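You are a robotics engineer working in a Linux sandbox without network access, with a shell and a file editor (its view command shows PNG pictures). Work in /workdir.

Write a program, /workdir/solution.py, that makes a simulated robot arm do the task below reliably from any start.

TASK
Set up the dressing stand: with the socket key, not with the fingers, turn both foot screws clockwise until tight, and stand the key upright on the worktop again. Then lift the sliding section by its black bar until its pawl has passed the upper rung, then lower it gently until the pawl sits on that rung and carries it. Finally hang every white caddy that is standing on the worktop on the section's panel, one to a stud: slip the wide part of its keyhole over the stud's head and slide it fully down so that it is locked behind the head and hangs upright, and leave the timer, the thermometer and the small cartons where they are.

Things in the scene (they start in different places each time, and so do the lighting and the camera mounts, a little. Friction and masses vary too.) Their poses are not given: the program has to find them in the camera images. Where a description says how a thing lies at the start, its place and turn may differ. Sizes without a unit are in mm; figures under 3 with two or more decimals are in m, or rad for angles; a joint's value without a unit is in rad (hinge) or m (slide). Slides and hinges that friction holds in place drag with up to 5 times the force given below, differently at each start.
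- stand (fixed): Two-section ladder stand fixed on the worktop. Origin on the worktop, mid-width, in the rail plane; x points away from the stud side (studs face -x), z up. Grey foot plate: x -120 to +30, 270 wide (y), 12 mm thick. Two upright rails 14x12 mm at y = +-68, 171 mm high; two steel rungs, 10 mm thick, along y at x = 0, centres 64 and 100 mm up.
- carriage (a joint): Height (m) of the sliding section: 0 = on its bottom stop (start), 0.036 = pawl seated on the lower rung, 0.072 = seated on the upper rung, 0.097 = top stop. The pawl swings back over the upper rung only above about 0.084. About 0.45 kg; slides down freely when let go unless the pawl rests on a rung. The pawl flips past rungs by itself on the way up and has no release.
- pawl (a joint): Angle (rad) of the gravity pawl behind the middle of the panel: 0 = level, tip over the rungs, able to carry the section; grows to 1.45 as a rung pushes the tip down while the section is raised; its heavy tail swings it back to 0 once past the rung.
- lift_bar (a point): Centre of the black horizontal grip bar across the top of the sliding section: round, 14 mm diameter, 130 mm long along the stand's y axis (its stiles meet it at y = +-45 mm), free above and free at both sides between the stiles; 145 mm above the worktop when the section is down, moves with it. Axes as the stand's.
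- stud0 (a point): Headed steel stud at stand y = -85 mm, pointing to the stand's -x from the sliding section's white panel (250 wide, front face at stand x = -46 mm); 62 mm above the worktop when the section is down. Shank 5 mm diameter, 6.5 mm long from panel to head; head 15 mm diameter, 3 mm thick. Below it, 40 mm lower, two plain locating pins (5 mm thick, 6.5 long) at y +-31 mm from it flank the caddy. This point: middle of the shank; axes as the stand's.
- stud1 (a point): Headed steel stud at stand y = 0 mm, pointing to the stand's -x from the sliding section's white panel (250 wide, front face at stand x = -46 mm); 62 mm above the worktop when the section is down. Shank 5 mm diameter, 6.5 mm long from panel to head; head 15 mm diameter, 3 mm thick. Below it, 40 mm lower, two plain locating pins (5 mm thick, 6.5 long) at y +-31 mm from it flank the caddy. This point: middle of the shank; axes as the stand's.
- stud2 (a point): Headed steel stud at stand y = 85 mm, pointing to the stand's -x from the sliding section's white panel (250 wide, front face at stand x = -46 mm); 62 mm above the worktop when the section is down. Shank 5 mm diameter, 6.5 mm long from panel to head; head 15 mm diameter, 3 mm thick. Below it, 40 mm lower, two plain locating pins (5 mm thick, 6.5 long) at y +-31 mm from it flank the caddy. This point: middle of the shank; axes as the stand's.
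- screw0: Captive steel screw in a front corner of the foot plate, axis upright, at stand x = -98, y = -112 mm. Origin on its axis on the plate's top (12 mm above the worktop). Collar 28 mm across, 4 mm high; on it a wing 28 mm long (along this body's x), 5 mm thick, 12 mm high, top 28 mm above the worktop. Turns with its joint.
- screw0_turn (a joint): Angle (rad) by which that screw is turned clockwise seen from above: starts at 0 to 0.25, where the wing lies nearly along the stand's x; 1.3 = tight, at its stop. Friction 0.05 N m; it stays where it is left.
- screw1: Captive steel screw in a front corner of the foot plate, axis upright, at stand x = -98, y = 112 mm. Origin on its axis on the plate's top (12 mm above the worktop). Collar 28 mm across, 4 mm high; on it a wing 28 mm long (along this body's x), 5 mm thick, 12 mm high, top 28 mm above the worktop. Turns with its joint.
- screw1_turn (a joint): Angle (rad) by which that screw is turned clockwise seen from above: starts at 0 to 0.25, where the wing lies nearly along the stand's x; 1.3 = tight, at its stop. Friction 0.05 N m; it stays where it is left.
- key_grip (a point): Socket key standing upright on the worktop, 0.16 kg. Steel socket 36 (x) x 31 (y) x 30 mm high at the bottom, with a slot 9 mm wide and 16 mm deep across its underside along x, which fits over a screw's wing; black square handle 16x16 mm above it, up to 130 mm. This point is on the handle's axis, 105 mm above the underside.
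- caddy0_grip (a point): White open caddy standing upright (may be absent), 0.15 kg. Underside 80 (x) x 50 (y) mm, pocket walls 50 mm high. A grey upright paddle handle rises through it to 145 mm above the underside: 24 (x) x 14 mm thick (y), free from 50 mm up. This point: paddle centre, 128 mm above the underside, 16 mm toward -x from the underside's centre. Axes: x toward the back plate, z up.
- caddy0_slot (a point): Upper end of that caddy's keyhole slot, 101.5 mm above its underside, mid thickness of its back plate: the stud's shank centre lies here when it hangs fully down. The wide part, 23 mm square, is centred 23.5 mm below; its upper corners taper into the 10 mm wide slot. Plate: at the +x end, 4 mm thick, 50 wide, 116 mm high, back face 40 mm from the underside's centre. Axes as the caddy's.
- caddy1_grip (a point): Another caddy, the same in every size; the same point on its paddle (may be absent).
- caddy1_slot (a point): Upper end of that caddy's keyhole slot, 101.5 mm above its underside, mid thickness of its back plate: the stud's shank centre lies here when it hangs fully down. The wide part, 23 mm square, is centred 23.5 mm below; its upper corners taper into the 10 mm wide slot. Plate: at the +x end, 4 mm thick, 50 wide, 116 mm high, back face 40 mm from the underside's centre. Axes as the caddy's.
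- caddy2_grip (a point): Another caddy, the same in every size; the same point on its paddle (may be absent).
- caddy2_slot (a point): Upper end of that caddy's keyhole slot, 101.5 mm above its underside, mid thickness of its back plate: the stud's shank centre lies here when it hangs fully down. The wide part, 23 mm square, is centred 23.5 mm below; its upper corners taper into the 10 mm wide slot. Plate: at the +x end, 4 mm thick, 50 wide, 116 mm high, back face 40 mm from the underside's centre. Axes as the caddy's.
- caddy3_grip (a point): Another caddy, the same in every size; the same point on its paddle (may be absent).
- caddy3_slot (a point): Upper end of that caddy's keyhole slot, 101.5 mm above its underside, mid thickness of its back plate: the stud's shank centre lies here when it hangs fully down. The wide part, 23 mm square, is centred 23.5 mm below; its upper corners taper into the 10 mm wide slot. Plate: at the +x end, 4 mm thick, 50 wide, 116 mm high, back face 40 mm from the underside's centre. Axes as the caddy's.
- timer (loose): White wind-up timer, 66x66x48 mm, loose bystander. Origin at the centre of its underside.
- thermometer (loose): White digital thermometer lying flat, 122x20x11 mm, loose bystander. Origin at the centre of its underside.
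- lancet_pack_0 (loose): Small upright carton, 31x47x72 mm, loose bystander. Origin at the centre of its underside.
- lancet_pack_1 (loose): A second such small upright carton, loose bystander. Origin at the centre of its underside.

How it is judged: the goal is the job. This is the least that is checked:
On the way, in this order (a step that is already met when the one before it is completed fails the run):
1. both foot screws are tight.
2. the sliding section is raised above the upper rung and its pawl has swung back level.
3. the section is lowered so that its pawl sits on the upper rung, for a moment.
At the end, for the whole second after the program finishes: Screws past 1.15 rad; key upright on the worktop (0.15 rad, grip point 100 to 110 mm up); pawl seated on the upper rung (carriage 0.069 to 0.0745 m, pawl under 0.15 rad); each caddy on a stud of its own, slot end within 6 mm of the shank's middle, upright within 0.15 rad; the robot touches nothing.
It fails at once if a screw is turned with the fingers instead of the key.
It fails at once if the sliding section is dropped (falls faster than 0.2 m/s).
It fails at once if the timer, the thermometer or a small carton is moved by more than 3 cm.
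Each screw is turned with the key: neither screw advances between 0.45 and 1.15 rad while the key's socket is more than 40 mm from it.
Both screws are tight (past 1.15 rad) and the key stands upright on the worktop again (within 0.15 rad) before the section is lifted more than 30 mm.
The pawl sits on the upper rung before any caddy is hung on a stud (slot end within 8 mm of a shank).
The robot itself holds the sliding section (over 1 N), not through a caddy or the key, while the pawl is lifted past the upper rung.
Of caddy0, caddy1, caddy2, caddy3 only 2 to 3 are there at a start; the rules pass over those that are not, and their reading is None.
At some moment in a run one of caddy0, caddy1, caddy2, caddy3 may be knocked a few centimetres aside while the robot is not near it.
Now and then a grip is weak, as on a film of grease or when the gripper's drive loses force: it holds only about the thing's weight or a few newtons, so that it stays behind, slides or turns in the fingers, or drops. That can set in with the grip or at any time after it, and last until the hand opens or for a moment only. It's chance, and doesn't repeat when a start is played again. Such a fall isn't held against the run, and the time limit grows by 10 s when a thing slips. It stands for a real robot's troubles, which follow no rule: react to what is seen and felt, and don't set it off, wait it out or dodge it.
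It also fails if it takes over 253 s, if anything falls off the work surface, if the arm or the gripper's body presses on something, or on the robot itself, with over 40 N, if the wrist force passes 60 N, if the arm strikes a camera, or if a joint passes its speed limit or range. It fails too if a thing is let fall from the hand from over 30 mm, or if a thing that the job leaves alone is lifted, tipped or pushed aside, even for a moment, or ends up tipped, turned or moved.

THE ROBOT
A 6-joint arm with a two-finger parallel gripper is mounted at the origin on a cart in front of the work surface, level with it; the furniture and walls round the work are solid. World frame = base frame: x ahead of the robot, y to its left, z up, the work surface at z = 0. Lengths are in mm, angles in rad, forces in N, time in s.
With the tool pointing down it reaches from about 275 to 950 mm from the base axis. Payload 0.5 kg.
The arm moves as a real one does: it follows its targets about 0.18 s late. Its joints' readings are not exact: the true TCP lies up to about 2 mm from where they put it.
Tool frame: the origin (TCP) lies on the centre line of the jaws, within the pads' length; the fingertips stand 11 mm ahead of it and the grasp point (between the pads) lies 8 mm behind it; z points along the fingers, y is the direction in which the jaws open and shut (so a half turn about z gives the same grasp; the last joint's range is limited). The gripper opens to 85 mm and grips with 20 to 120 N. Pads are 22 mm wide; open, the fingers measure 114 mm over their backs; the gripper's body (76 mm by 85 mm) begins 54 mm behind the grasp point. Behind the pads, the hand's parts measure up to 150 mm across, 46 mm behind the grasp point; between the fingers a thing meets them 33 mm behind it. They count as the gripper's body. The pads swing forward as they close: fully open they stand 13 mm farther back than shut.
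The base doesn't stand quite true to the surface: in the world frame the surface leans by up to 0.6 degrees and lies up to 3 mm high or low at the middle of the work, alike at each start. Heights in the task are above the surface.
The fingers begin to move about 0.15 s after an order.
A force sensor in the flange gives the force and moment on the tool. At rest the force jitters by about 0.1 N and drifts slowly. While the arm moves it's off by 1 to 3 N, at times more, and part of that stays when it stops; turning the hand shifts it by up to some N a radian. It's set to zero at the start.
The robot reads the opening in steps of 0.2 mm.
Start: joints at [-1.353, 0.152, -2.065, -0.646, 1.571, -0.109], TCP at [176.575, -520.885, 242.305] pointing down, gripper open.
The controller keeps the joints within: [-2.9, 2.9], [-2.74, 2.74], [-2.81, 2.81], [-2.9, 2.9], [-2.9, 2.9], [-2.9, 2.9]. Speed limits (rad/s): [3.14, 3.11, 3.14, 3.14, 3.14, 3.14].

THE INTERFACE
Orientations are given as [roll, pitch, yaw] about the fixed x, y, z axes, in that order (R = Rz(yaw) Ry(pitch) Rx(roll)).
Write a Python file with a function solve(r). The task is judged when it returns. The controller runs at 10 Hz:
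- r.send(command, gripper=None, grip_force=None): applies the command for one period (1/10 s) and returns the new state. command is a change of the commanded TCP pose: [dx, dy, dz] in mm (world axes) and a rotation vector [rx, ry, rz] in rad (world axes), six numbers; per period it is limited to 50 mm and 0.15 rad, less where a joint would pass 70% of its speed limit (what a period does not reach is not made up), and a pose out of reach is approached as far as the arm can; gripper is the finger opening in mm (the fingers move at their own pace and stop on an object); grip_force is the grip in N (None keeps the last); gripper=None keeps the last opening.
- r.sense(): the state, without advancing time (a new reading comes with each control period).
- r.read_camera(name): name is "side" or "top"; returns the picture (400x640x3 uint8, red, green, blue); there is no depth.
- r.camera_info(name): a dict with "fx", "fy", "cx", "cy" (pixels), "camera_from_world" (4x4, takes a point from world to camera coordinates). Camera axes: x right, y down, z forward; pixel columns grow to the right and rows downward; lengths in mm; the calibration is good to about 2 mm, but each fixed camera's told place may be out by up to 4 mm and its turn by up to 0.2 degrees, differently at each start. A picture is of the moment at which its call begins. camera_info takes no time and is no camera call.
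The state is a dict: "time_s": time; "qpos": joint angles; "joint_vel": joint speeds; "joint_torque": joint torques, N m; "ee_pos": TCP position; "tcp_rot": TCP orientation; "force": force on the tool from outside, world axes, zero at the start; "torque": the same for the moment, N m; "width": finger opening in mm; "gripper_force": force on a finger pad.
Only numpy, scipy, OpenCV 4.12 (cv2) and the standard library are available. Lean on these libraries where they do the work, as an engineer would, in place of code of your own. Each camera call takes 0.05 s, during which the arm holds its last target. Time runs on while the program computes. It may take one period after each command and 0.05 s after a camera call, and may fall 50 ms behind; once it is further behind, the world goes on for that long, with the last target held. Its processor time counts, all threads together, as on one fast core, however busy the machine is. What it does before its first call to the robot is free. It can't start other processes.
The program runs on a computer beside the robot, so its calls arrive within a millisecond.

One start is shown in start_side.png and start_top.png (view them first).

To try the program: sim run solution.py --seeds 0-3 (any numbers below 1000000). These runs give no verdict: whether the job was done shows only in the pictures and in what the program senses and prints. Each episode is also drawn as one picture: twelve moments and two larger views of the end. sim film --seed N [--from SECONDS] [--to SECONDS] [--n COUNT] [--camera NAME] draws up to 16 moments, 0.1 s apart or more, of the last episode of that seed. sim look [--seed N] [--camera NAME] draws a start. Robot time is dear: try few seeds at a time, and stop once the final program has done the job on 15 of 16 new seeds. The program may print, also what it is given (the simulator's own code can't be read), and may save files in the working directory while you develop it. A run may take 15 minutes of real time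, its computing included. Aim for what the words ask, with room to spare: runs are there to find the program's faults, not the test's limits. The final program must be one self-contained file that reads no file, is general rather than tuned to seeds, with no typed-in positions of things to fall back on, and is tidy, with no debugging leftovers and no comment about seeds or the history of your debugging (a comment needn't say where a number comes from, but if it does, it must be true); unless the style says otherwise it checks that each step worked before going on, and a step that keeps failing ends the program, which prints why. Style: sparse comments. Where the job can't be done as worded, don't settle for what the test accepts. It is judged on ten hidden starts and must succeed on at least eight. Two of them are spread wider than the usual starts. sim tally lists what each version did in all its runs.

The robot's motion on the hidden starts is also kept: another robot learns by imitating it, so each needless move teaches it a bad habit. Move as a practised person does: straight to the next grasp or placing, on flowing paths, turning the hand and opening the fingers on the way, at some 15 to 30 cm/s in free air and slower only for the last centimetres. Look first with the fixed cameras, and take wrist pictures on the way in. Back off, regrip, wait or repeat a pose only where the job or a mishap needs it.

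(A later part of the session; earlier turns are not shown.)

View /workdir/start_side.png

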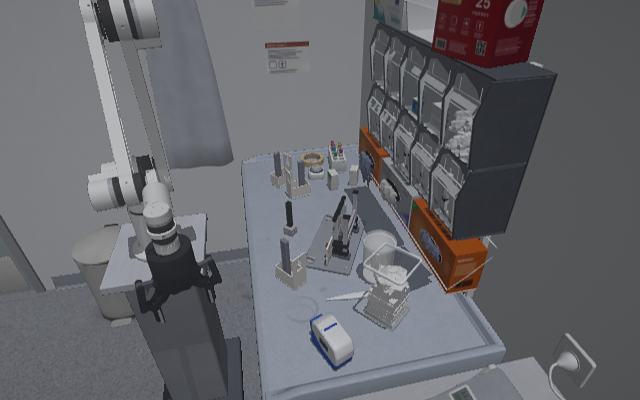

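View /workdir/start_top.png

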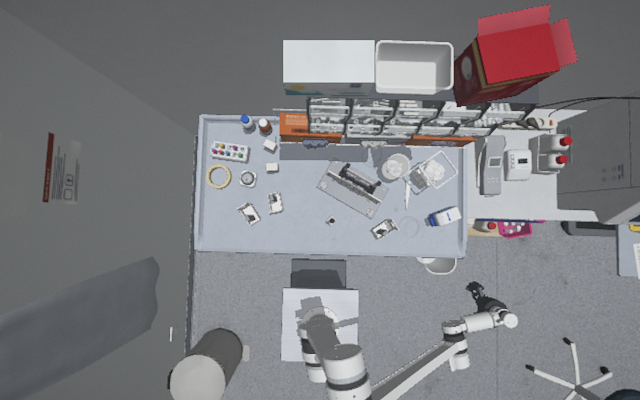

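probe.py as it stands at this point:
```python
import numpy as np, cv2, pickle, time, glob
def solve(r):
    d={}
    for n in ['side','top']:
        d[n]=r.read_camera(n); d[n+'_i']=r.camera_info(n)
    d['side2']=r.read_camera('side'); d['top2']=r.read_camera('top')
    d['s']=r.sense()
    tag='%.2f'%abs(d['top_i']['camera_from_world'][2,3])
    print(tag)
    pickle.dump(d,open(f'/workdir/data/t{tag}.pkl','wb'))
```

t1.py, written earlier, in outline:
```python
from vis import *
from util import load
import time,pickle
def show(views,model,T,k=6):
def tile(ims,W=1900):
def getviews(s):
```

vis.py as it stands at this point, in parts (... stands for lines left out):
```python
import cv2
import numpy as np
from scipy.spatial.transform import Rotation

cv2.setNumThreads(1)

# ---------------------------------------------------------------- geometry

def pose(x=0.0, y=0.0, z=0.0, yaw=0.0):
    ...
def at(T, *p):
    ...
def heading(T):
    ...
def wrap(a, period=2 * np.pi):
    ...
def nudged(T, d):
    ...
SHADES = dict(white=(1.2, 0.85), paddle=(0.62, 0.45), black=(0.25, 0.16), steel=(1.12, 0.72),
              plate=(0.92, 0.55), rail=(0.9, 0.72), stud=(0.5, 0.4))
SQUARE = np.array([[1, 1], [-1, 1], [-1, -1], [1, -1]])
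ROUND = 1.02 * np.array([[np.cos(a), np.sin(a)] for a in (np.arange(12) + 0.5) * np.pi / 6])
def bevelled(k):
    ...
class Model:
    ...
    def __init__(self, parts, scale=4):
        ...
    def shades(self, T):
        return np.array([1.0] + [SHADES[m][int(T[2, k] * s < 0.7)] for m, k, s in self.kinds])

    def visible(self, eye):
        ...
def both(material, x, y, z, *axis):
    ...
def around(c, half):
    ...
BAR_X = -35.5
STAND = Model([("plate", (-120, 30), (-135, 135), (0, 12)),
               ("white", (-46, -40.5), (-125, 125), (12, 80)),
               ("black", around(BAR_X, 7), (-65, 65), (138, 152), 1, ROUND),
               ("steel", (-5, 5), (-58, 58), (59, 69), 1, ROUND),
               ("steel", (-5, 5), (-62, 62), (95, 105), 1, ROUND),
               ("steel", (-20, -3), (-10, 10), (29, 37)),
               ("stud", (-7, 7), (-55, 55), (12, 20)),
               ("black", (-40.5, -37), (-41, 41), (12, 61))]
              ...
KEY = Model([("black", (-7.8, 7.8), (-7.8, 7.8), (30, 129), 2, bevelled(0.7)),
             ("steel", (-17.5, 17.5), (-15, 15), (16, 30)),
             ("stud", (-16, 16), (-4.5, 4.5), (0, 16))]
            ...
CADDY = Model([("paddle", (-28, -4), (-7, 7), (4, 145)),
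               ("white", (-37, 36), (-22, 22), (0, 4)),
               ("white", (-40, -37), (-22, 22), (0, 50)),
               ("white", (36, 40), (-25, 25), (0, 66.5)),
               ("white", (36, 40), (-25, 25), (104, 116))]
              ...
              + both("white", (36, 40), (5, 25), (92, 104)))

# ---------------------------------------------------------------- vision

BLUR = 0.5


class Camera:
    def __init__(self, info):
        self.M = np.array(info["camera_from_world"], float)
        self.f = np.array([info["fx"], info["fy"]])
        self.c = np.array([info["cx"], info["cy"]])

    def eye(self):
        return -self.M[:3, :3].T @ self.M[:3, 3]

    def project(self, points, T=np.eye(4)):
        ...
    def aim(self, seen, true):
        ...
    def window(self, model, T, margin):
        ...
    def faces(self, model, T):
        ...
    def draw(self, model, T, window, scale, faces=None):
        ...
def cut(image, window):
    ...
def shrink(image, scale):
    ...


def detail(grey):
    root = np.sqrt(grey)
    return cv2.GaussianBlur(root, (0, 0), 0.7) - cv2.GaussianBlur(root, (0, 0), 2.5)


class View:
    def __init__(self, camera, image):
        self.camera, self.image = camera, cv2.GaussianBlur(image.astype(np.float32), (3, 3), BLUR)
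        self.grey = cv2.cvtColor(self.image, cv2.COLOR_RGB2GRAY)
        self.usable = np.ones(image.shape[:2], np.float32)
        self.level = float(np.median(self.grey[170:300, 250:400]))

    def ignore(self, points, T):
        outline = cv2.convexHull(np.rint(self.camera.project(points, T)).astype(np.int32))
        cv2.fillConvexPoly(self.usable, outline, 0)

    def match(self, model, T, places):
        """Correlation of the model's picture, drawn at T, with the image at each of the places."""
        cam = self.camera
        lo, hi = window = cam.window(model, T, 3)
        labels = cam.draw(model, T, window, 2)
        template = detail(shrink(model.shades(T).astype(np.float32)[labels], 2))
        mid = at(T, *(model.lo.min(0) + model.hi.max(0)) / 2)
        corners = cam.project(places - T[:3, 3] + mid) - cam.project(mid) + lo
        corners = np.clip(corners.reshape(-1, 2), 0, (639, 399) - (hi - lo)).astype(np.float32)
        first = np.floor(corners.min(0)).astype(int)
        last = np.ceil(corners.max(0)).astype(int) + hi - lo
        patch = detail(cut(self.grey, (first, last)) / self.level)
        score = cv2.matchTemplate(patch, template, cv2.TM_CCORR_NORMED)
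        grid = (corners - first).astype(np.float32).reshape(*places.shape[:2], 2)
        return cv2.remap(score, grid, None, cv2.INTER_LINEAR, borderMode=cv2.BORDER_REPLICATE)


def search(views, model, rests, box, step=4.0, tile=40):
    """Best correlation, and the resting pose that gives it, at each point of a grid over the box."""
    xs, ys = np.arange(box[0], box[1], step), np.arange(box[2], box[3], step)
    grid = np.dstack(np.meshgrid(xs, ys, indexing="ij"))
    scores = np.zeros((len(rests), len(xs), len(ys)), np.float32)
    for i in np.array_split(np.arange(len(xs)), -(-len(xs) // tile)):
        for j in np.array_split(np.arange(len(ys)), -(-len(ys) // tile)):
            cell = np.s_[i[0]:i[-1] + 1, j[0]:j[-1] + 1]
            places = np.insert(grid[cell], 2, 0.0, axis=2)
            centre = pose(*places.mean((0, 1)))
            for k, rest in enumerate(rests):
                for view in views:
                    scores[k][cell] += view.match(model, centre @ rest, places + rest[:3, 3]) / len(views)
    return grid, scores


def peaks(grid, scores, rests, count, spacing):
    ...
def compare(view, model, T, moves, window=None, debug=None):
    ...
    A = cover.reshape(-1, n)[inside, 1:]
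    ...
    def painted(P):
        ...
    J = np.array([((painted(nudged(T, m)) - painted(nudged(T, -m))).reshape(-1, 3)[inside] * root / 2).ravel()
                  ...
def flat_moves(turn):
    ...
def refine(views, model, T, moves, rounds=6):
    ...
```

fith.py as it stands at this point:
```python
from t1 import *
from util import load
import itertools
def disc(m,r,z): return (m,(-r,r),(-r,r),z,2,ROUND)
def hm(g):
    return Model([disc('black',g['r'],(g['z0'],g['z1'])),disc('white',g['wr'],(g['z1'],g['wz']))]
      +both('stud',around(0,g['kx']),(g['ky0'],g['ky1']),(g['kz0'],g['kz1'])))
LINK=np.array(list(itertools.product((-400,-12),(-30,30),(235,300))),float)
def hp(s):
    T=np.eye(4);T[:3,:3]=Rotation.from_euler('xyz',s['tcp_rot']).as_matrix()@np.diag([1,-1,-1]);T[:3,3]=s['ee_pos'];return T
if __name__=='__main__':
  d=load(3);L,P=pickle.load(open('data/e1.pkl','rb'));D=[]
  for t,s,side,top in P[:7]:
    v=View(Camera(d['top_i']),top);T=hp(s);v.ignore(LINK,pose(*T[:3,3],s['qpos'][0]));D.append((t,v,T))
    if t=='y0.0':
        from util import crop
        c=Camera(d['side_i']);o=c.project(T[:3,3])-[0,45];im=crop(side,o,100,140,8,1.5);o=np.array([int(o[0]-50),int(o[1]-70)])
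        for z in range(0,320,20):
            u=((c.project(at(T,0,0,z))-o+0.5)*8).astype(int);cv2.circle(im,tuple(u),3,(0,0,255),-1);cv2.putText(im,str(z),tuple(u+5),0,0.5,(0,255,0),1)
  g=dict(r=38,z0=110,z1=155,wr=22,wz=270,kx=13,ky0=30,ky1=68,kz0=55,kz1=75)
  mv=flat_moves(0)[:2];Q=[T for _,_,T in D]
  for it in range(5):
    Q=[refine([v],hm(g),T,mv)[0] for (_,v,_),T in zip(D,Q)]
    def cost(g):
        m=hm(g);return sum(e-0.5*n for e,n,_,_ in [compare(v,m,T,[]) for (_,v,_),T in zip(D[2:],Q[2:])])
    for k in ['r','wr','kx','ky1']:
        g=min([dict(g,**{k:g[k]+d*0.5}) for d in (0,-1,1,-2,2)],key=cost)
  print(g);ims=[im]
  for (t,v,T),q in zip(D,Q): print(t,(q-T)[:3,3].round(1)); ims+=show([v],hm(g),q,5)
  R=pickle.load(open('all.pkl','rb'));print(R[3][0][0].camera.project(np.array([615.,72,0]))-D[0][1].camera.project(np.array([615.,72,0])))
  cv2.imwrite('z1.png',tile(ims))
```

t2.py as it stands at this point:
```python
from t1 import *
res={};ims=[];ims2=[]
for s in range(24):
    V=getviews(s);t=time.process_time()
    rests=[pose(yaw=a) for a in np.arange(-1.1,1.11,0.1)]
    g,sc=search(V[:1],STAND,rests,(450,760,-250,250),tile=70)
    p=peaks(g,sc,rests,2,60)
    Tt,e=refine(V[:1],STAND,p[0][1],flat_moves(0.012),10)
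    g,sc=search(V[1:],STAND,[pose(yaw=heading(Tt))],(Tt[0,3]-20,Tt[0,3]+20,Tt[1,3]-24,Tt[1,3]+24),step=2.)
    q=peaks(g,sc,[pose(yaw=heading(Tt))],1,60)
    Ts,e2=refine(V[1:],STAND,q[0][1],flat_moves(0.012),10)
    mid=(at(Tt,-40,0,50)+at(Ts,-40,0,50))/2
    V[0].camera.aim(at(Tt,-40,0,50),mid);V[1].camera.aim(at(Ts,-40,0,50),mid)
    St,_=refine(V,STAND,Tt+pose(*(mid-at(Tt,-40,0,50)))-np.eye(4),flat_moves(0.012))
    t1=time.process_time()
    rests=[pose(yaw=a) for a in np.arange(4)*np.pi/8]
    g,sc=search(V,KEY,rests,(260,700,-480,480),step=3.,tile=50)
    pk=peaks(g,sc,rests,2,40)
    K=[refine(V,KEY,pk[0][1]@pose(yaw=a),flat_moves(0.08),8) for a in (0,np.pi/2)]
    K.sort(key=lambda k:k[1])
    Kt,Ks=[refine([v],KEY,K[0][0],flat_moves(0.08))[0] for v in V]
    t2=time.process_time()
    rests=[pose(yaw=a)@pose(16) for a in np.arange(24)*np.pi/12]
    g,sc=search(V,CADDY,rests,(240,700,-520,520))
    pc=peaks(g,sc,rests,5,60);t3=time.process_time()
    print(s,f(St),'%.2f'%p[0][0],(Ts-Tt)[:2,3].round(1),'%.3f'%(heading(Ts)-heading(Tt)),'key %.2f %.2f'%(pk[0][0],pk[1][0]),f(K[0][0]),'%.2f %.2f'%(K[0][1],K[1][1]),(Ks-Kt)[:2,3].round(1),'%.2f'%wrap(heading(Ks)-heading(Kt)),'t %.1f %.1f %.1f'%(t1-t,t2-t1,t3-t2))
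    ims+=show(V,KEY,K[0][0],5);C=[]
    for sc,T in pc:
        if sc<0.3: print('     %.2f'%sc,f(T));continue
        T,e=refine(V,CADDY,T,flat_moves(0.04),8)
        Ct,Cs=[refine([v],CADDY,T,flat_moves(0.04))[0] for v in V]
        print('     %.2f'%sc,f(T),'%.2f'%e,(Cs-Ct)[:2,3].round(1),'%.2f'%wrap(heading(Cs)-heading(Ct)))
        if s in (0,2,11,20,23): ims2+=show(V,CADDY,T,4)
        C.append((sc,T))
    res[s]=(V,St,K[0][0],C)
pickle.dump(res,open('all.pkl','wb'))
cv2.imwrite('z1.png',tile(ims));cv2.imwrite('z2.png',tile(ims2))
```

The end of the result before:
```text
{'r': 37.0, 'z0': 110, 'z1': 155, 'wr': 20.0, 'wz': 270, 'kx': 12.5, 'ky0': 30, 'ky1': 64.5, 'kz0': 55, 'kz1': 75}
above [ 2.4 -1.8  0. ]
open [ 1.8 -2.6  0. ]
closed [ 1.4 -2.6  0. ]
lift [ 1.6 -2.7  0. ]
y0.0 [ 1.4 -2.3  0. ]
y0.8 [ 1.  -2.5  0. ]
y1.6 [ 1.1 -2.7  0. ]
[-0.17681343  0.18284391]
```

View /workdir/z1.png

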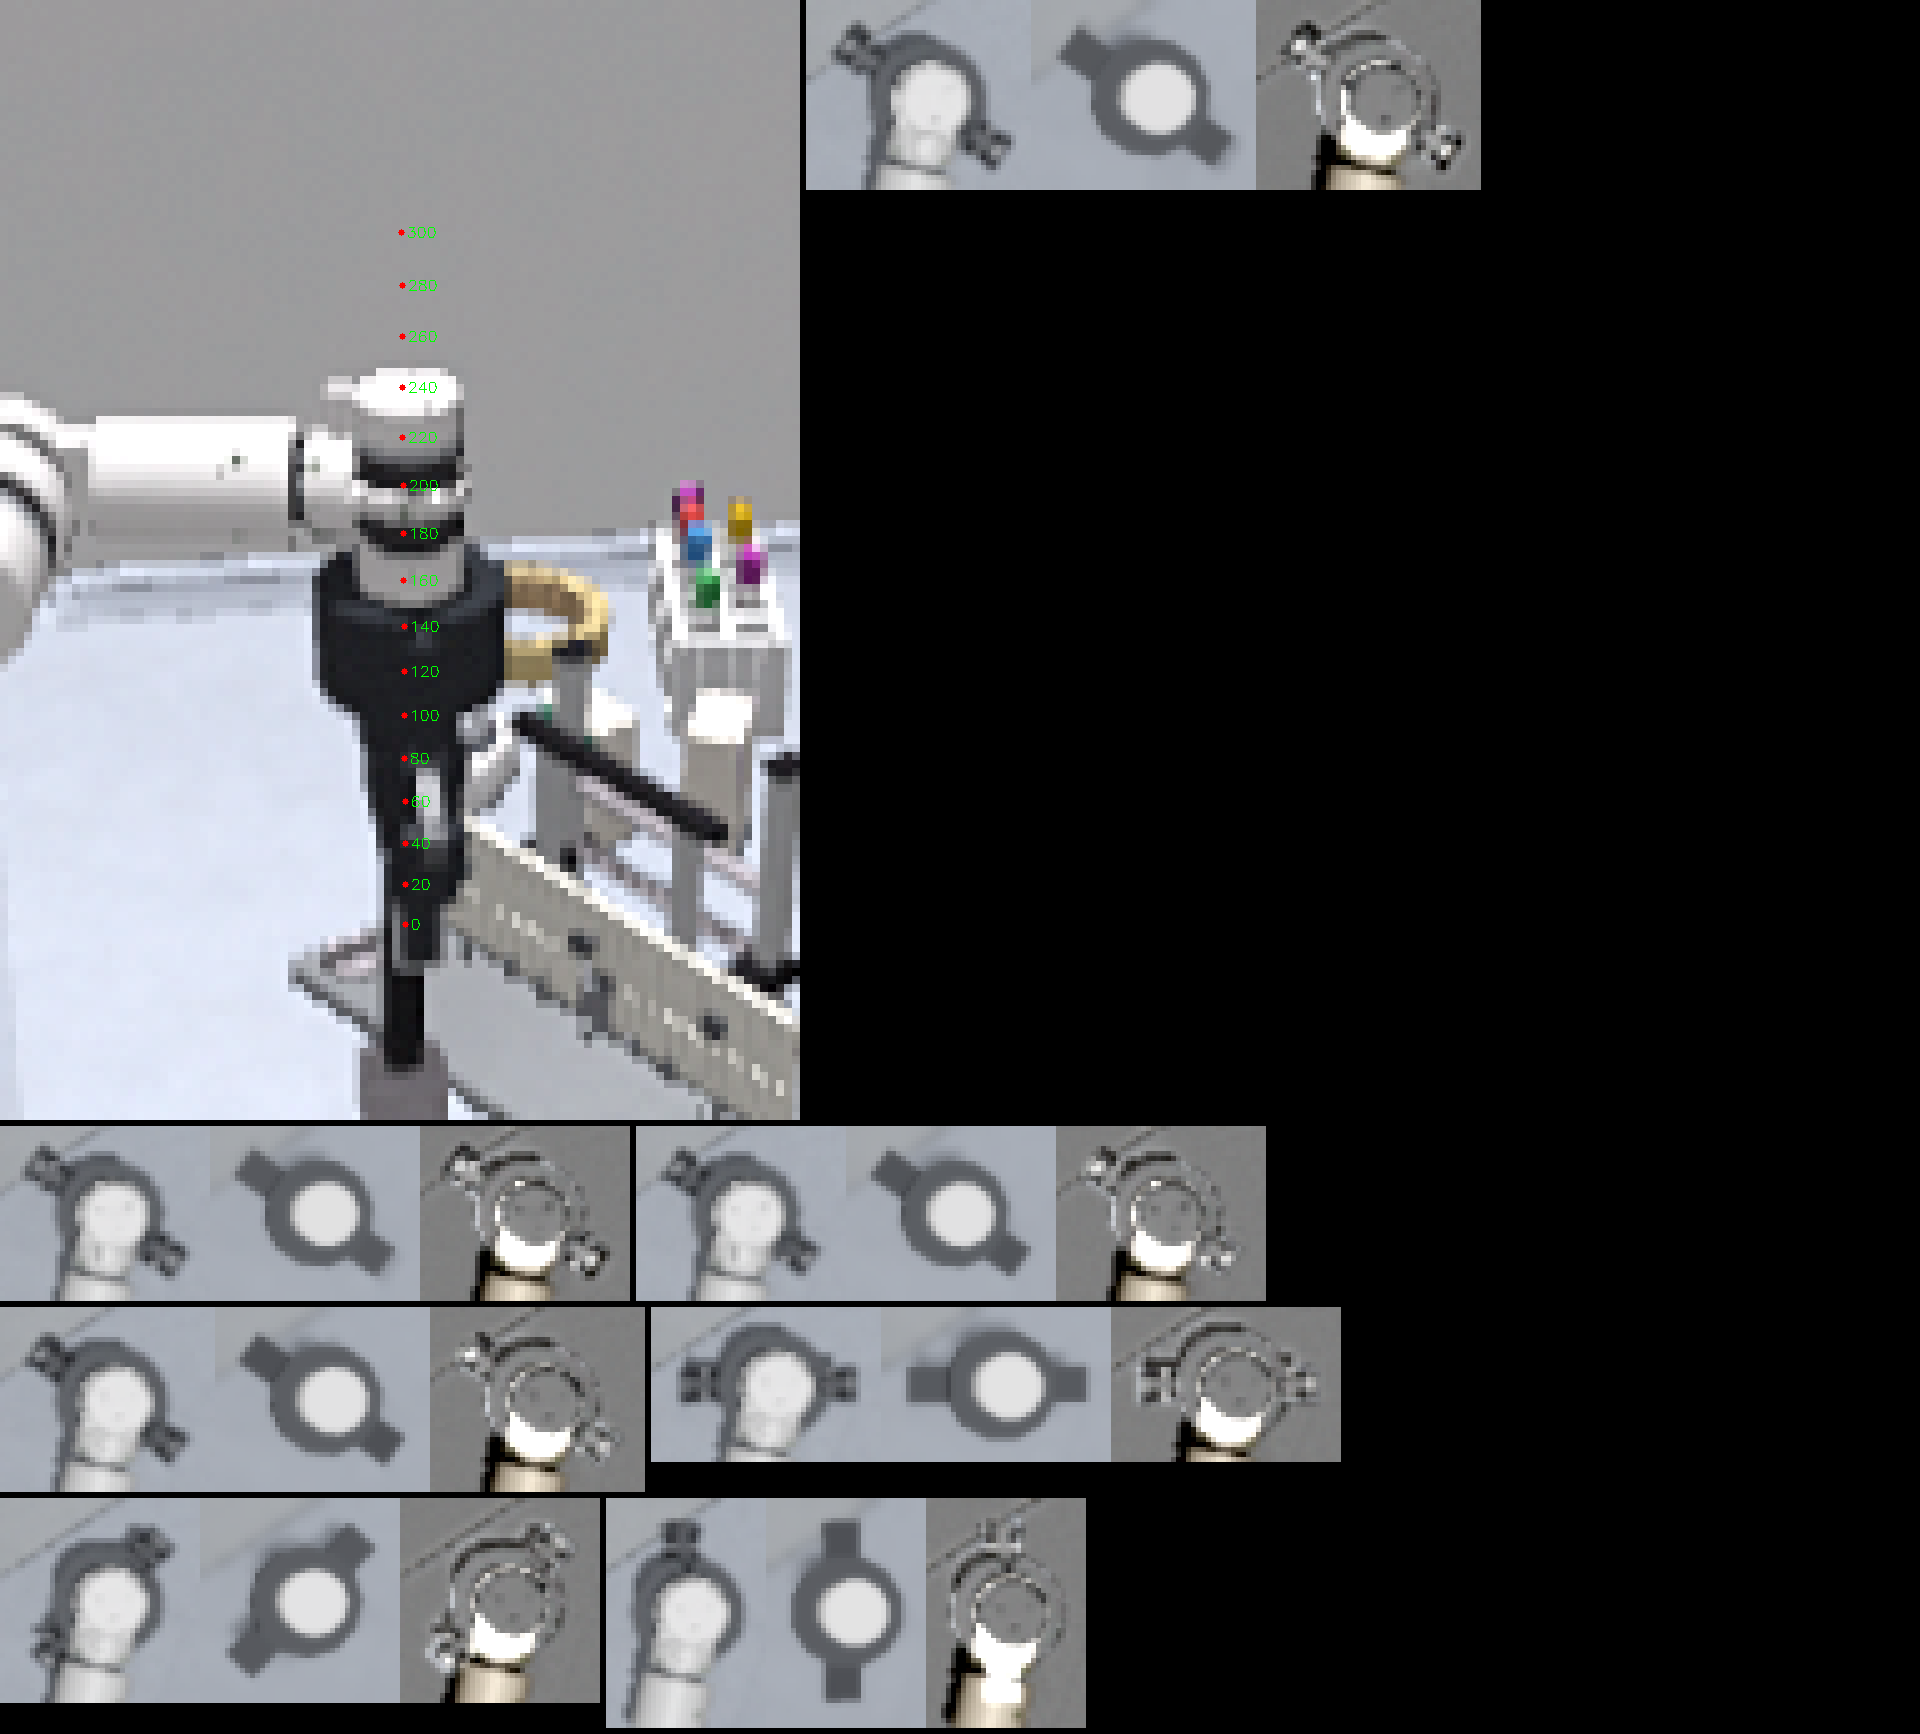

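```bash
cd /workdir; sim run probe.py --seeds 24-47 > probe.log; python3 - <<'E'
import re,os
for s,t in re.findall(r'seed (\d+):.*?printed:\s+([\d.]+)',open('probe.log').read(),re.S):
    os.rename(f'data/t{t}.pkl',f'data/d{int(s)}.pkl')
s=open('vis.py').read()
s=s.replace('''class View:
''','''def edges(image):
    """Edge directions as doubled angles, nearly the same for weak and strong edges."""
    gx, gy = (cv2.Scharr(image, -1, *d, scale=1 / 32).reshape(*image.shape[:2], -1) for d in ((1, 0), (0, 1)))
    xx, yy, xy = (gx * gx).mean(2), (gy * gy).mean(2), (gx * gy).mean(2)
    field = np.dstack([xx - yy, 2 * xy]) / (xx + yy + 0.03 ** 2)[..., None]
    return cv2.GaussianBlur(field, (0, 0), 0.6)


class View:
''')
s=s.replace("def match(self, model, T, places):","def match(self, model, T, places, feature):")
s=s.replace("template = detail(shrink(","template = feature(shrink(")
s=s.replace("patch = detail(cut(self.grey, (first, last)) / self.level)","patch = self.features(feature, first, last)")
s=s.replace('''    def match(self''','''    def features(self, feature, first, last):
        if feature not in self.cache:
            self.cache[feature] = feature((self.grey if feature is detail else self.image) / self.level)
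        return cut(self.cache[feature], (first, last))

    def match(self''')
s=s.replace("        self.usable = np.ones","        self.cache = {}\n        self.usable = np.ones")
s=s.replace("step=4.0, tile=40):","step=4.0, tile=40, features=(detail,)):")
s=s.replace('''                for view in views:
                    scores[k][cell] += view.match(model, centre @ rest, places + rest[:3, 3]) / len(views)
    return grid, scores''','''                for view, feature in itertools.product(views, features):
                    scores[k][cell] += view.match(model, centre @ rest, places + rest[:3, 3], feature)
    return grid, scores / (len(views) * len(features))''')
s=s.replace("import cv2\n","import itertools\n\nimport cv2\n")
s=s.replace("SHADES[m][int(T[2, k] * s < 0.7)] for","SHADES[m][0] if T[2, k] * s > 0.7 else SHADES[m][1] * (0.95 + 0.1 * k) for")
s=s.replace('''class Camera:
    def __init__(self, info):
        self.M = np.array(info["camera_from_world"], float)''','''WORKTOP = nudged(np.eye(4), [0, 0, 2.1, 0.0077, 0.0062, 0])


class Camera:
    def __init__(self, info):
        self.M = np.array(info["camera_from_world"], float) @ WORKTOP''')
open('vis.py','w').write(s)
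E
cat > t3.py <<'E'
from t1 import *
from multiprocessing import Pool
def box(p,r): return (p[0]-r,p[0]+r+.1,p[1]-r,p[1]+r+.1)
def one(s):
    V=getviews(s);t=time.process_time()
    rests=[pose(yaw=a) for a in np.arange(-1.1,1.11,0.1)]
    g,sc=search(V[:1],STAND,rests,(450,760,-250,250),tile=70)
    p=peaks(g,sc,rests,2,60)
    Tt,e=refine(V[:1],STAND,p[0][1],flat_moves(0.012),10)
    g,sc=search(V[1:],STAND,[pose(yaw=heading(Tt))],box(Tt[:,3],24),step=2.)
    q=peaks(g,sc,[pose(yaw=heading(Tt))],1,60)
    Ts,e2=refine(V[1:],STAND,q[0][1],flat_moves(0.012),10)
    V[1].camera.aim(at(Ts,-40,0,50),at(Tt,-40,0,50))
    rests=[pose(yaw=a) for a in np.arange(4)*np.pi/8]
    g,sc=search(V,KEY,rests,(260,700,-480,480),step=3.,tile=50)
    pk=peaks(g,sc,rests,2,40);K=pk[0][1]
    t2=time.process_time()
    rests=[pose(yaw=a)@pose(16) for a in np.arange(12)*np.pi/6]
    g,sc=search(V,CADDY,rests,(280,700,-520,520))
    sc[:,np.linalg.norm(g-K[:2,3],axis=2)<50]=0
    L=(g-Tt[:2,3])@Tt[:2,:2]; sc[:,(L[...,0]>-135)&(abs(L[...,1])<150)]=0
    pc=peaks(g,sc,rests,7,45);t3=time.process_time()
    out='%d %.2f %s %.2f %.2f|'%(s,p[0][0],(Ts-Tt)[:2,3].round(1),pk[0][0],pk[1][0]);C=[]
    rests=[pose(yaw=a)@pose(16) for a in np.arange(36)*np.pi/18]
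    for s0,T in pc:
        b=box(at(T,-16,0,0),8)
        g,a=search(V,CADDY,rests,b,step=2.);g,e=search(V,CADDY,rests,b,step=2.,features=(edges,))
        sc=0.3*a+0.7*e
        s1,T=peaks(g,sc,rests,1,9)[0];k=np.argmax(sc.max((1,2)));alt=np.roll(sc.max((1,2)),-k)[4:-3].max()
        i=np.unravel_index(sc.argmax(),sc.shape)
        C.append((s1,T,alt,s0,e[i]))
    C.sort(key=lambda c:-c[0]);D=[]
    for s1,T,alt,s0,e in C[:4]:
        out+=' %.2f/%.2f(%.2f,%.2f)'%(s1,alt,s0,e)
        if s1>0.3:
            T2,e=refine(V,CADDY,T,flat_moves(0.04),8);D.append(T2)
            Ct,Cs=[refine([v],CADDY,T2,flat_moves(0.04))[0] for v in V]
            out+='[%.0f %.0f %.2f]'%(*(Cs-Ct)[:2,3],wrap(heading(T2)-heading(T)))
    im=np.clip(V[0].image[95:275,175:495,::-1]*170/V[0].level,0,255).astype(np.uint8);im=cv2.resize(im,None,fx=1.5,fy=1.5)
    for T in D:
        uv=(V[0].camera.project(np.array([[-16,0,0],[70,0,0.]]),T)-[175,95])*1.5;cv2.arrowedLine(im,*[tuple(x) for x in uv.astype(int)],(0,0,255),1)
    cv2.putText(im,str(s),(5,25),0,0.8,(0,0,255),2)
    return out+' t %.1f %.1f %.1f'%(t2-t,t3-t2,time.process_time()-t3),(Ts-Tt)[:2,3],im[40:]if 0 else im
with Pool(4) as p: R=p.map(one,range(48))
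for r in R: print(r[0])
print(np.mean([r[1] for r in R],0))
cv2.imwrite('z1.png',tile([r[2] for r in R[20:]],1960))
E
export OPENBLAS_NUM_THREADS=1; python3 t3.py
```

View /workdir/z1.png

```text
0 0.69 [-3.8  1.6] 0.83 0.63| 0.71/0.44(0.69,0.69)[-1 -3 -0.04] 0.58/0.38(0.53,0.58)[-2 -3 -0.01] 0.56/0.38(0.59,0.53)[-1 -0 -0.02] 0.27/0.18(0.43,0.22) t 0.3 0.4 0.9
1 0.60 [ 7.2 -7.4] 0.84 0.69| 0.68/0.45(0.70,0.66)[-3 -0 -0.01] 0.68/0.45(0.69,0.66)[0 -5 0.04] 0.24/0.18(0.31,0.20) 0.22/0.21(0.29,0.20) t 0.4 0.4 0.9
2 0.66 [-1.9  5.4] 0.77 0.60| 0.54/0.36(0.57,0.52)[0 -1 0.08] 0.54/0.28(0.47,0.55)[-1 -2 0.01] 0.52/0.32(0.49,0.51)[-1 0 -0.01] 0.31/0.24(0.53,0.21)[1 2 0.10] t 0.3 0.4 0.9
3 0.55 [ 1.9 -0.3] 0.87 0.60| 0.72/0.35(0.51,0.71)[-0 2 -0.01] 0.70/0.40(0.56,0.70)[-1 1 0.06] 0.27/0.25(0.39,0.26) 0.24/0.21(0.36,0.25) t 0.4 0.3 0.9
4 0.61 [ 2.8 -2.4] 0.86 0.57| 0.71/0.40(0.54,0.69)[-0 -4 -0.08] 0.65/0.40(0.62,0.64)[-4 1 0.08] 0.54/0.32(0.48,0.53)[-5 1 0.03] 0.28/0.22(0.34,0.30) t 0.3 0.4 0.9
5 0.64 [0.2 3.5] 0.83 0.63| 0.71/0.40(0.68,0.70)[-3 1 -0.03] 0.67/0.29(0.52,0.66)[-1 -3 -0.01] 0.25/0.20(0.36,0.29) 0.24/0.20(0.34,0.23) t 0.4 0.4 0.8
6 0.59 [3.9 5. ] 0.85 0.54| 0.72/0.40(0.70,0.72)[-2 2 0.02] 0.62/0.35(0.48,0.64)[1 -2 0.02] 0.27/0.21(0.36,0.30) 0.22/0.16(0.35,0.23) t 0.3 0.3 0.8
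7 0.62 [-3.3  1.5] 0.84 0.53| 0.70/0.39(0.60,0.68)[-1 0 -0.03] 0.67/0.35(0.61,0.66)[-3 -2 -0.04] 0.28/0.20(0.31,0.31) 0.26/0.22(0.38,0.24) t 0.3 0.4 0.8
8 0.58 [ 2.3 -4.3] 0.84 0.62| 0.71/0.33(0.55,0.71)[-0 -2 0.05] 0.66/0.43(0.67,0.63)[-2 -4 -0.04] 0.63/0.38(0.56,0.61)[-1 -3 -0.03] 0.25/0.20(0.35,0.21) t 0.5 0.5 0.9
9 0.60 [-8.5  2.6] 0.83 0.60| 0.68/0.37(0.59,0.66)[-0 -3 -0.03] 0.55/0.30(0.53,0.57)[-1 0 -0.05] 0.51/0.34(0.53,0.47)[-1 -3 -0.08] 0.27/0.22(0.38,0.29) t 0.4 0.3 0.8
10 0.67 [-0.9  5.4] 0.82 0.64| 0.74/0.53(0.76,0.72)[-1 -0 -0.02] 0.68/0.38(0.65,0.66)[-1 -1 0.00] 0.26/0.21(0.33,0.22) 0.23/0.18(0.39,0.16) t 0.3 0.3 1.0
11 0.70 [6.9 9.9] 0.82 0.64| 0.66/0.48(0.66,0.65)[-1 -3 0.06] 0.52/0.31(0.46,0.55)[1 0 0.00] 0.52/0.35(0.46,0.51)[4 -0 -0.07] 0.28/0.21(0.31,0.27) t 0.4 0.4 0.9
12 0.62 [-4.4 -1.5] 0.87 0.62| 0.72/0.42(0.68,0.72)[-2 1 -0.02] 0.65/0.42(0.59,0.64)[1 -1 0.01] 0.63/0.40(0.61,0.61)[-2 -1 -0.05] 0.24/0.21(0.37,0.25) t 0.4 0.4 1.0
13 0.74 [-2.9  2.7] 0.86 0.57| 0.70/0.50(0.70,0.69)[-2 -1 0.08] 0.63/0.33(0.68,0.57)[-3 -1 -0.00] 0.59/0.31(0.63,0.57)[-1 0 -0.05] 0.26/0.19(0.34,0.28) t 0.3 0.3 0.9
14 0.68 [-0.5 -7.1] 0.79 0.45| 0.58/0.30(0.47,0.60)[-1 -4 -0.04] 0.46/0.30(0.45,0.46)[-2 -3 0.06] 0.24/0.15(0.31,0.20) 0.18/0.14(0.35,0.17) t 0.3 0.3 0.9
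15 0.55 [ 0.1 -3. ] 0.80 0.61| 0.66/0.41(0.59,0.64)[0 -1 -0.06] 0.65/0.37(0.49,0.67)[-0 -1 0.03] 0.34/0.17(0.33,0.31)[1 1 -0.06] 0.23/0.17(0.35,0.24) t 0.4 0.4 1.0
16 0.63 [ 3.1 -0.2] 0.82 0.57| 0.68/0.42(0.63,0.65)[0 -0 -0.07] 0.67/0.42(0.63,0.67)[-0 -1 -0.10] 0.56/0.32(0.44,0.55)[-1 -1 -0.01] 0.29/0.24(0.41,0.30) t 0.3 0.4 0.9
17 0.63 [ 0.  -5.9] 0.82 0.63| 0.72/0.42(0.61,0.72)[2 -4 -0.03] 0.59/0.41(0.51,0.58)[-2 -1 -0.04] 0.23/0.16(0.34,0.28) 0.22/0.18(0.35,0.24) t 0.3 0.4 0.8
18 0.71 [-2.9  2.2] 0.84 0.59| 0.65/0.42(0.53,0.65)[-0 -3 -0.02] 0.57/0.42(0.60,0.53)[-0 1 -0.01] 0.28/0.25(0.38,0.27) 0.25/0.18(0.32,0.25) t 0.3 0.4 0.9
19 0.63 [-0.8 -4.5] 0.82 0.61| 0.72/0.53(0.74,0.69)[-3 -0 -0.02] 0.71/0.37(0.56,0.70)[-2 -4 -0.01] 0.28/0.21(0.28,0.28) 0.25/0.21(0.28,0.25) t 0.4 0.5 0.8
20 0.62 [ 1.2 -0.3] 0.79 0.51| 0.57/0.46(0.54,0.62)[-0 -0 0.01] 0.46/0.39(0.40,0.51)[1 -3 -0.00] 0.45/0.32(0.46,0.47)[-0 -3 0.15] 0.21/0.17(0.31,0.18) t 0.3 0.3 0.9
21 0.47 [-6.9 -9. ] 0.78 0.52| 0.63/0.34(0.64,0.61)[0 0 0.02] 0.63/0.36(0.53,0.63)[-3 -2 -0.06] 0.53/0.29(0.44,0.55)[-4 -2 0.06] 0.26/0.20(0.36,0.29) t 0.4 0.4 0.9
22 0.69 [-0.6  3.5] 0.83 0.62| 0.71/0.37(0.72,0.69)[-2 -3 0.02] 0.67/0.31(0.64,0.66)[-1 -2 0.08] 0.28/0.21(0.34,0.30) 0.27/0.24(0.36,0.28) t 0.3 0.4 0.9
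23 0.67 [-2.9  4.2] 0.86 0.58| 0.58/0.45(0.56,0.57)[-2 -1 0.02] 0.49/0.32(0.40,0.53)[2 2 0.06] 0.24/0.21(0.34,0.23) 0.22/0.19(0.29,0.20) t 0.3 0.4 0.9
24 0.67 [  2.1 -12.5] 0.87 0.50| 0.60/0.34(0.63,0.57)[-3 -1 0.01] 0.59/0.25(0.50,0.57)[-1 -5 -0.01] 0.57/0.32(0.48,0.55)[-1 -4 0.03] 0.23/0.21(0.32,0.23) t 0.4 0.4 0.9
25 0.65 [5.5 7.8] 0.72 0.51| 0.56/0.33(0.46,0.55)[1 -0 -0.03] 0.37/0.30(0.35,0.38)[5 0 -0.07] 0.33/0.24(0.28,0.38)[1 -3 -0.07] 0.18/0.16(0.29,0.17) t 0.3 0.3 1.0
26 0.65 [ 1.3 -5. ] 0.71 0.66| 0.68/0.40(0.70,0.64)[-2 -0 0.04] 0.65/0.32(0.60,0.62)[-0 -3 -0.06] 0.61/0.35(0.46,0.64)[-0 -3 0.03] 0.25/0.18(0.32,0.26) t 0.6 0.6 1.1
27 0.63 [0.6 4.2] 0.70 0.52| 0.65/0.38(0.58,0.64)[-1 -1 0.01] 0.58/0.30(0.47,0.60)[-2 -1 0.07] 0.23/0.17(0.38,0.24) 0.21/0.18(0.40,0.22) t 0.4 0.4 0.9
28 0.52 [-0.9 -5.5] 0.82 0.57| 0.63/0.37(0.56,0.61)[-1 -1 0.08] 0.58/0.31(0.63,0.55)[-1 -1 -0.11] 0.24/0.14(0.30,0.20) 0.24/0.19(0.40,0.27) t 0.4 0.3 0.9
29 0.72 [3.3 3.2] 0.78 0.67| 0.77/0.52(0.74,0.75)[-1 -2 0.05] 0.74/0.38(0.69,0.72)[-2 -3 -0.01] 0.22/0.18(0.33,0.23) 0.22/0.19(0.35,0.19) t 0.4 0.4 0.9
30 0.55 [6.4 3.6] 0.79 0.51| 0.61/0.44(0.55,0.61)[1 -1 0.03] 0.48/0.32(0.39,0.50)[0 1 -0.04] 0.22/0.15(0.32,0.18) 0.21/0.13(0.34,0.28) t 0.4 0.3 0.8
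31 0.62 [-8.8 -7.7] 0.82 0.54| 0.62/0.44(0.62,0.61)[-1 -1 -0.03] 0.57/0.30(0.50,0.54)[-0 1 -0.01] 0.23/0.21(0.32,0.28) 0.23/0.20(0.31,0.26) t 0.4 0.3 0.8
32 0.64 [ 0.4 -2.6] 0.83 0.52| 0.69/0.42(0.56,0.69)[-1 -1 -0.09] 0.67/0.36(0.49,0.67)[-1 -3 0.02] 0.26/0.19(0.39,0.28) 0.25/0.23(0.34,0.21) t 0.4 0.4 1.0
33 0.68 [-1.7 -2.5] 0.86 0.66| 0.62/0.41(0.47,0.61)[-0 -1 0.02] 0.59/0.44(0.61,0.56)[-0 2 -0.03] 0.28/0.16(0.44,0.25) 0.23/0.22(0.36,0.19) t 0.4 0.4 0.8
34 0.52 [5.1 4.7] 0.85 0.61| 0.71/0.40(0.68,0.70)[-0 0 -0.06] 0.71/0.40(0.67,0.68)[0 -1 -0.02] 0.68/0.47(0.69,0.64)[-0 -4 0.11] 0.24/0.19(0.35,0.19) t 0.4 0.3 0.9
35 0.75 [-0.5 -2.5] 0.81 0.55| 0.63/0.40(0.59,0.61)[-1 -6 0.02] 0.57/0.32(0.34,0.60)[-1 -1 -0.08] 0.24/0.19(0.32,0.24) 0.22/0.17(0.32,0.20) t 0.5 0.5 1.0
36 0.56 [4.8 4. ] 0.79 0.60| 0.66/0.40(0.55,0.63)[-0 -2 -0.12] 0.59/0.36(0.62,0.56)[-1 -4 0.05] 0.24/0.21(0.34,0.27) 0.22/0.16(0.34,0.23) t 0.3 0.4 0.9
37 0.63 [-1.7 -2. ] 0.85 0.62| 0.76/0.48(0.67,0.77)[-0 -2 0.01] 0.69/0.41(0.63,0.66)[-2 -5 0.04] 0.25/0.19(0.37,0.27) 0.23/0.20(0.36,0.20) t 0.4 0.4 0.9
38 0.54 [4.1 0.9] 0.84 0.54| 0.69/0.40(0.62,0.70)[-1 -2 0.05] 0.65/0.34(0.58,0.63)[0 -1 -0.01] 0.29/0.25(0.35,0.31) 0.25/0.18(0.34,0.20) t 0.3 0.4 0.9
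39 0.64 [1.1 1.2] 0.86 0.63| 0.70/0.42(0.65,0.67)[-1 -1 -0.02] 0.68/0.34(0.65,0.66)[0 -0 0.04] 0.61/0.41(0.54,0.59)[-0 -0 0.01] 0.27/0.23(0.37,0.28) t 0.3 0.4 0.9
40 0.58 [12.5 11.1] 0.79 0.62| 0.74/0.48(0.70,0.74)[1 1 -0.07] 0.67/0.48(0.72,0.64)[-2 -2 -0.06] 0.27/0.20(0.30,0.26) 0.24/0.24(0.34,0.24) t 0.4 0.4 0.9
41 0.53 [ 2.9 -1.1] 0.86 0.64| 0.76/0.44(0.61,0.76)[-1 -2 -0.01] 0.71/0.42(0.69,0.69)[-0 -0 -0.08] 0.62/0.40(0.57,0.60)[-1 -0 0.01] 0.29/0.22(0.33,0.32) t 0.4 0.4 1.0
42 0.54 [1.3 9.9] 0.83 0.56| 0.66/0.40(0.62,0.64)[-0 -1 0.01] 0.58/0.36(0.63,0.55)[0 -1 0.00] 0.57/0.40(0.59,0.55)[1 -2 0.09] 0.26/0.22(0.39,0.26) t 0.5 0.5 1.1
43 0.62 [ 4.2 -7.8] 0.80 0.62| 0.66/0.37(0.62,0.61)[1 -0 0.01] 0.63/0.29(0.65,0.60)[-1 -0 0.06] 0.59/0.36(0.50,0.61)[-1 0 0.05] 0.26/0.18(0.37,0.20) t 0.3 0.4 0.9
44 0.66 [-1.1 -6.1] 0.82 0.57| 0.58/0.41(0.59,0.54)[-2 3 -0.08] 0.50/0.28(0.40,0.48)[-2 -2 0.02] 0.49/0.37(0.48,0.45)[0 5 0.03] 0.27/0.27(0.31,0.25) t 0.4 0.4 1.0
45 0.62 [-7.1 11.5] 0.83 0.65| 0.61/0.38(0.65,0.59)[0 -5 -0.02] 0.51/0.30(0.38,0.54)[-1 -0 -0.01] 0.50/0.26(0.38,0.49)[-1 1 -0.07] 0.27/0.12(0.31,0.25) t 0.6 0.6 1.0
46 0.55 [ 0.  14.9] 0.72 0.57| 0.69/0.42(0.65,0.68)[-2 -3 -0.03] 0.66/0.41(0.54,0.67)[-3 -0 0.00] 0.26/0.20(0.33,0.29) 0.25/0.20(0.38,0.28) t 0.4 0.4 0.9
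47 0.66 [-4.9 -2.8] 0.84 0.61| 0.69/0.31(0.68,0.67)[-2 -3 0.03] 0.65/0.38(0.51,0.66)[-0 -1 -0.03] 0.63/0.44(0.64,0.60)[-0 -1 -0.10] 0.25/0.21(0.37,0.20) t 0.4 0.4 0.9
[0.38227197 0.42698142]
```

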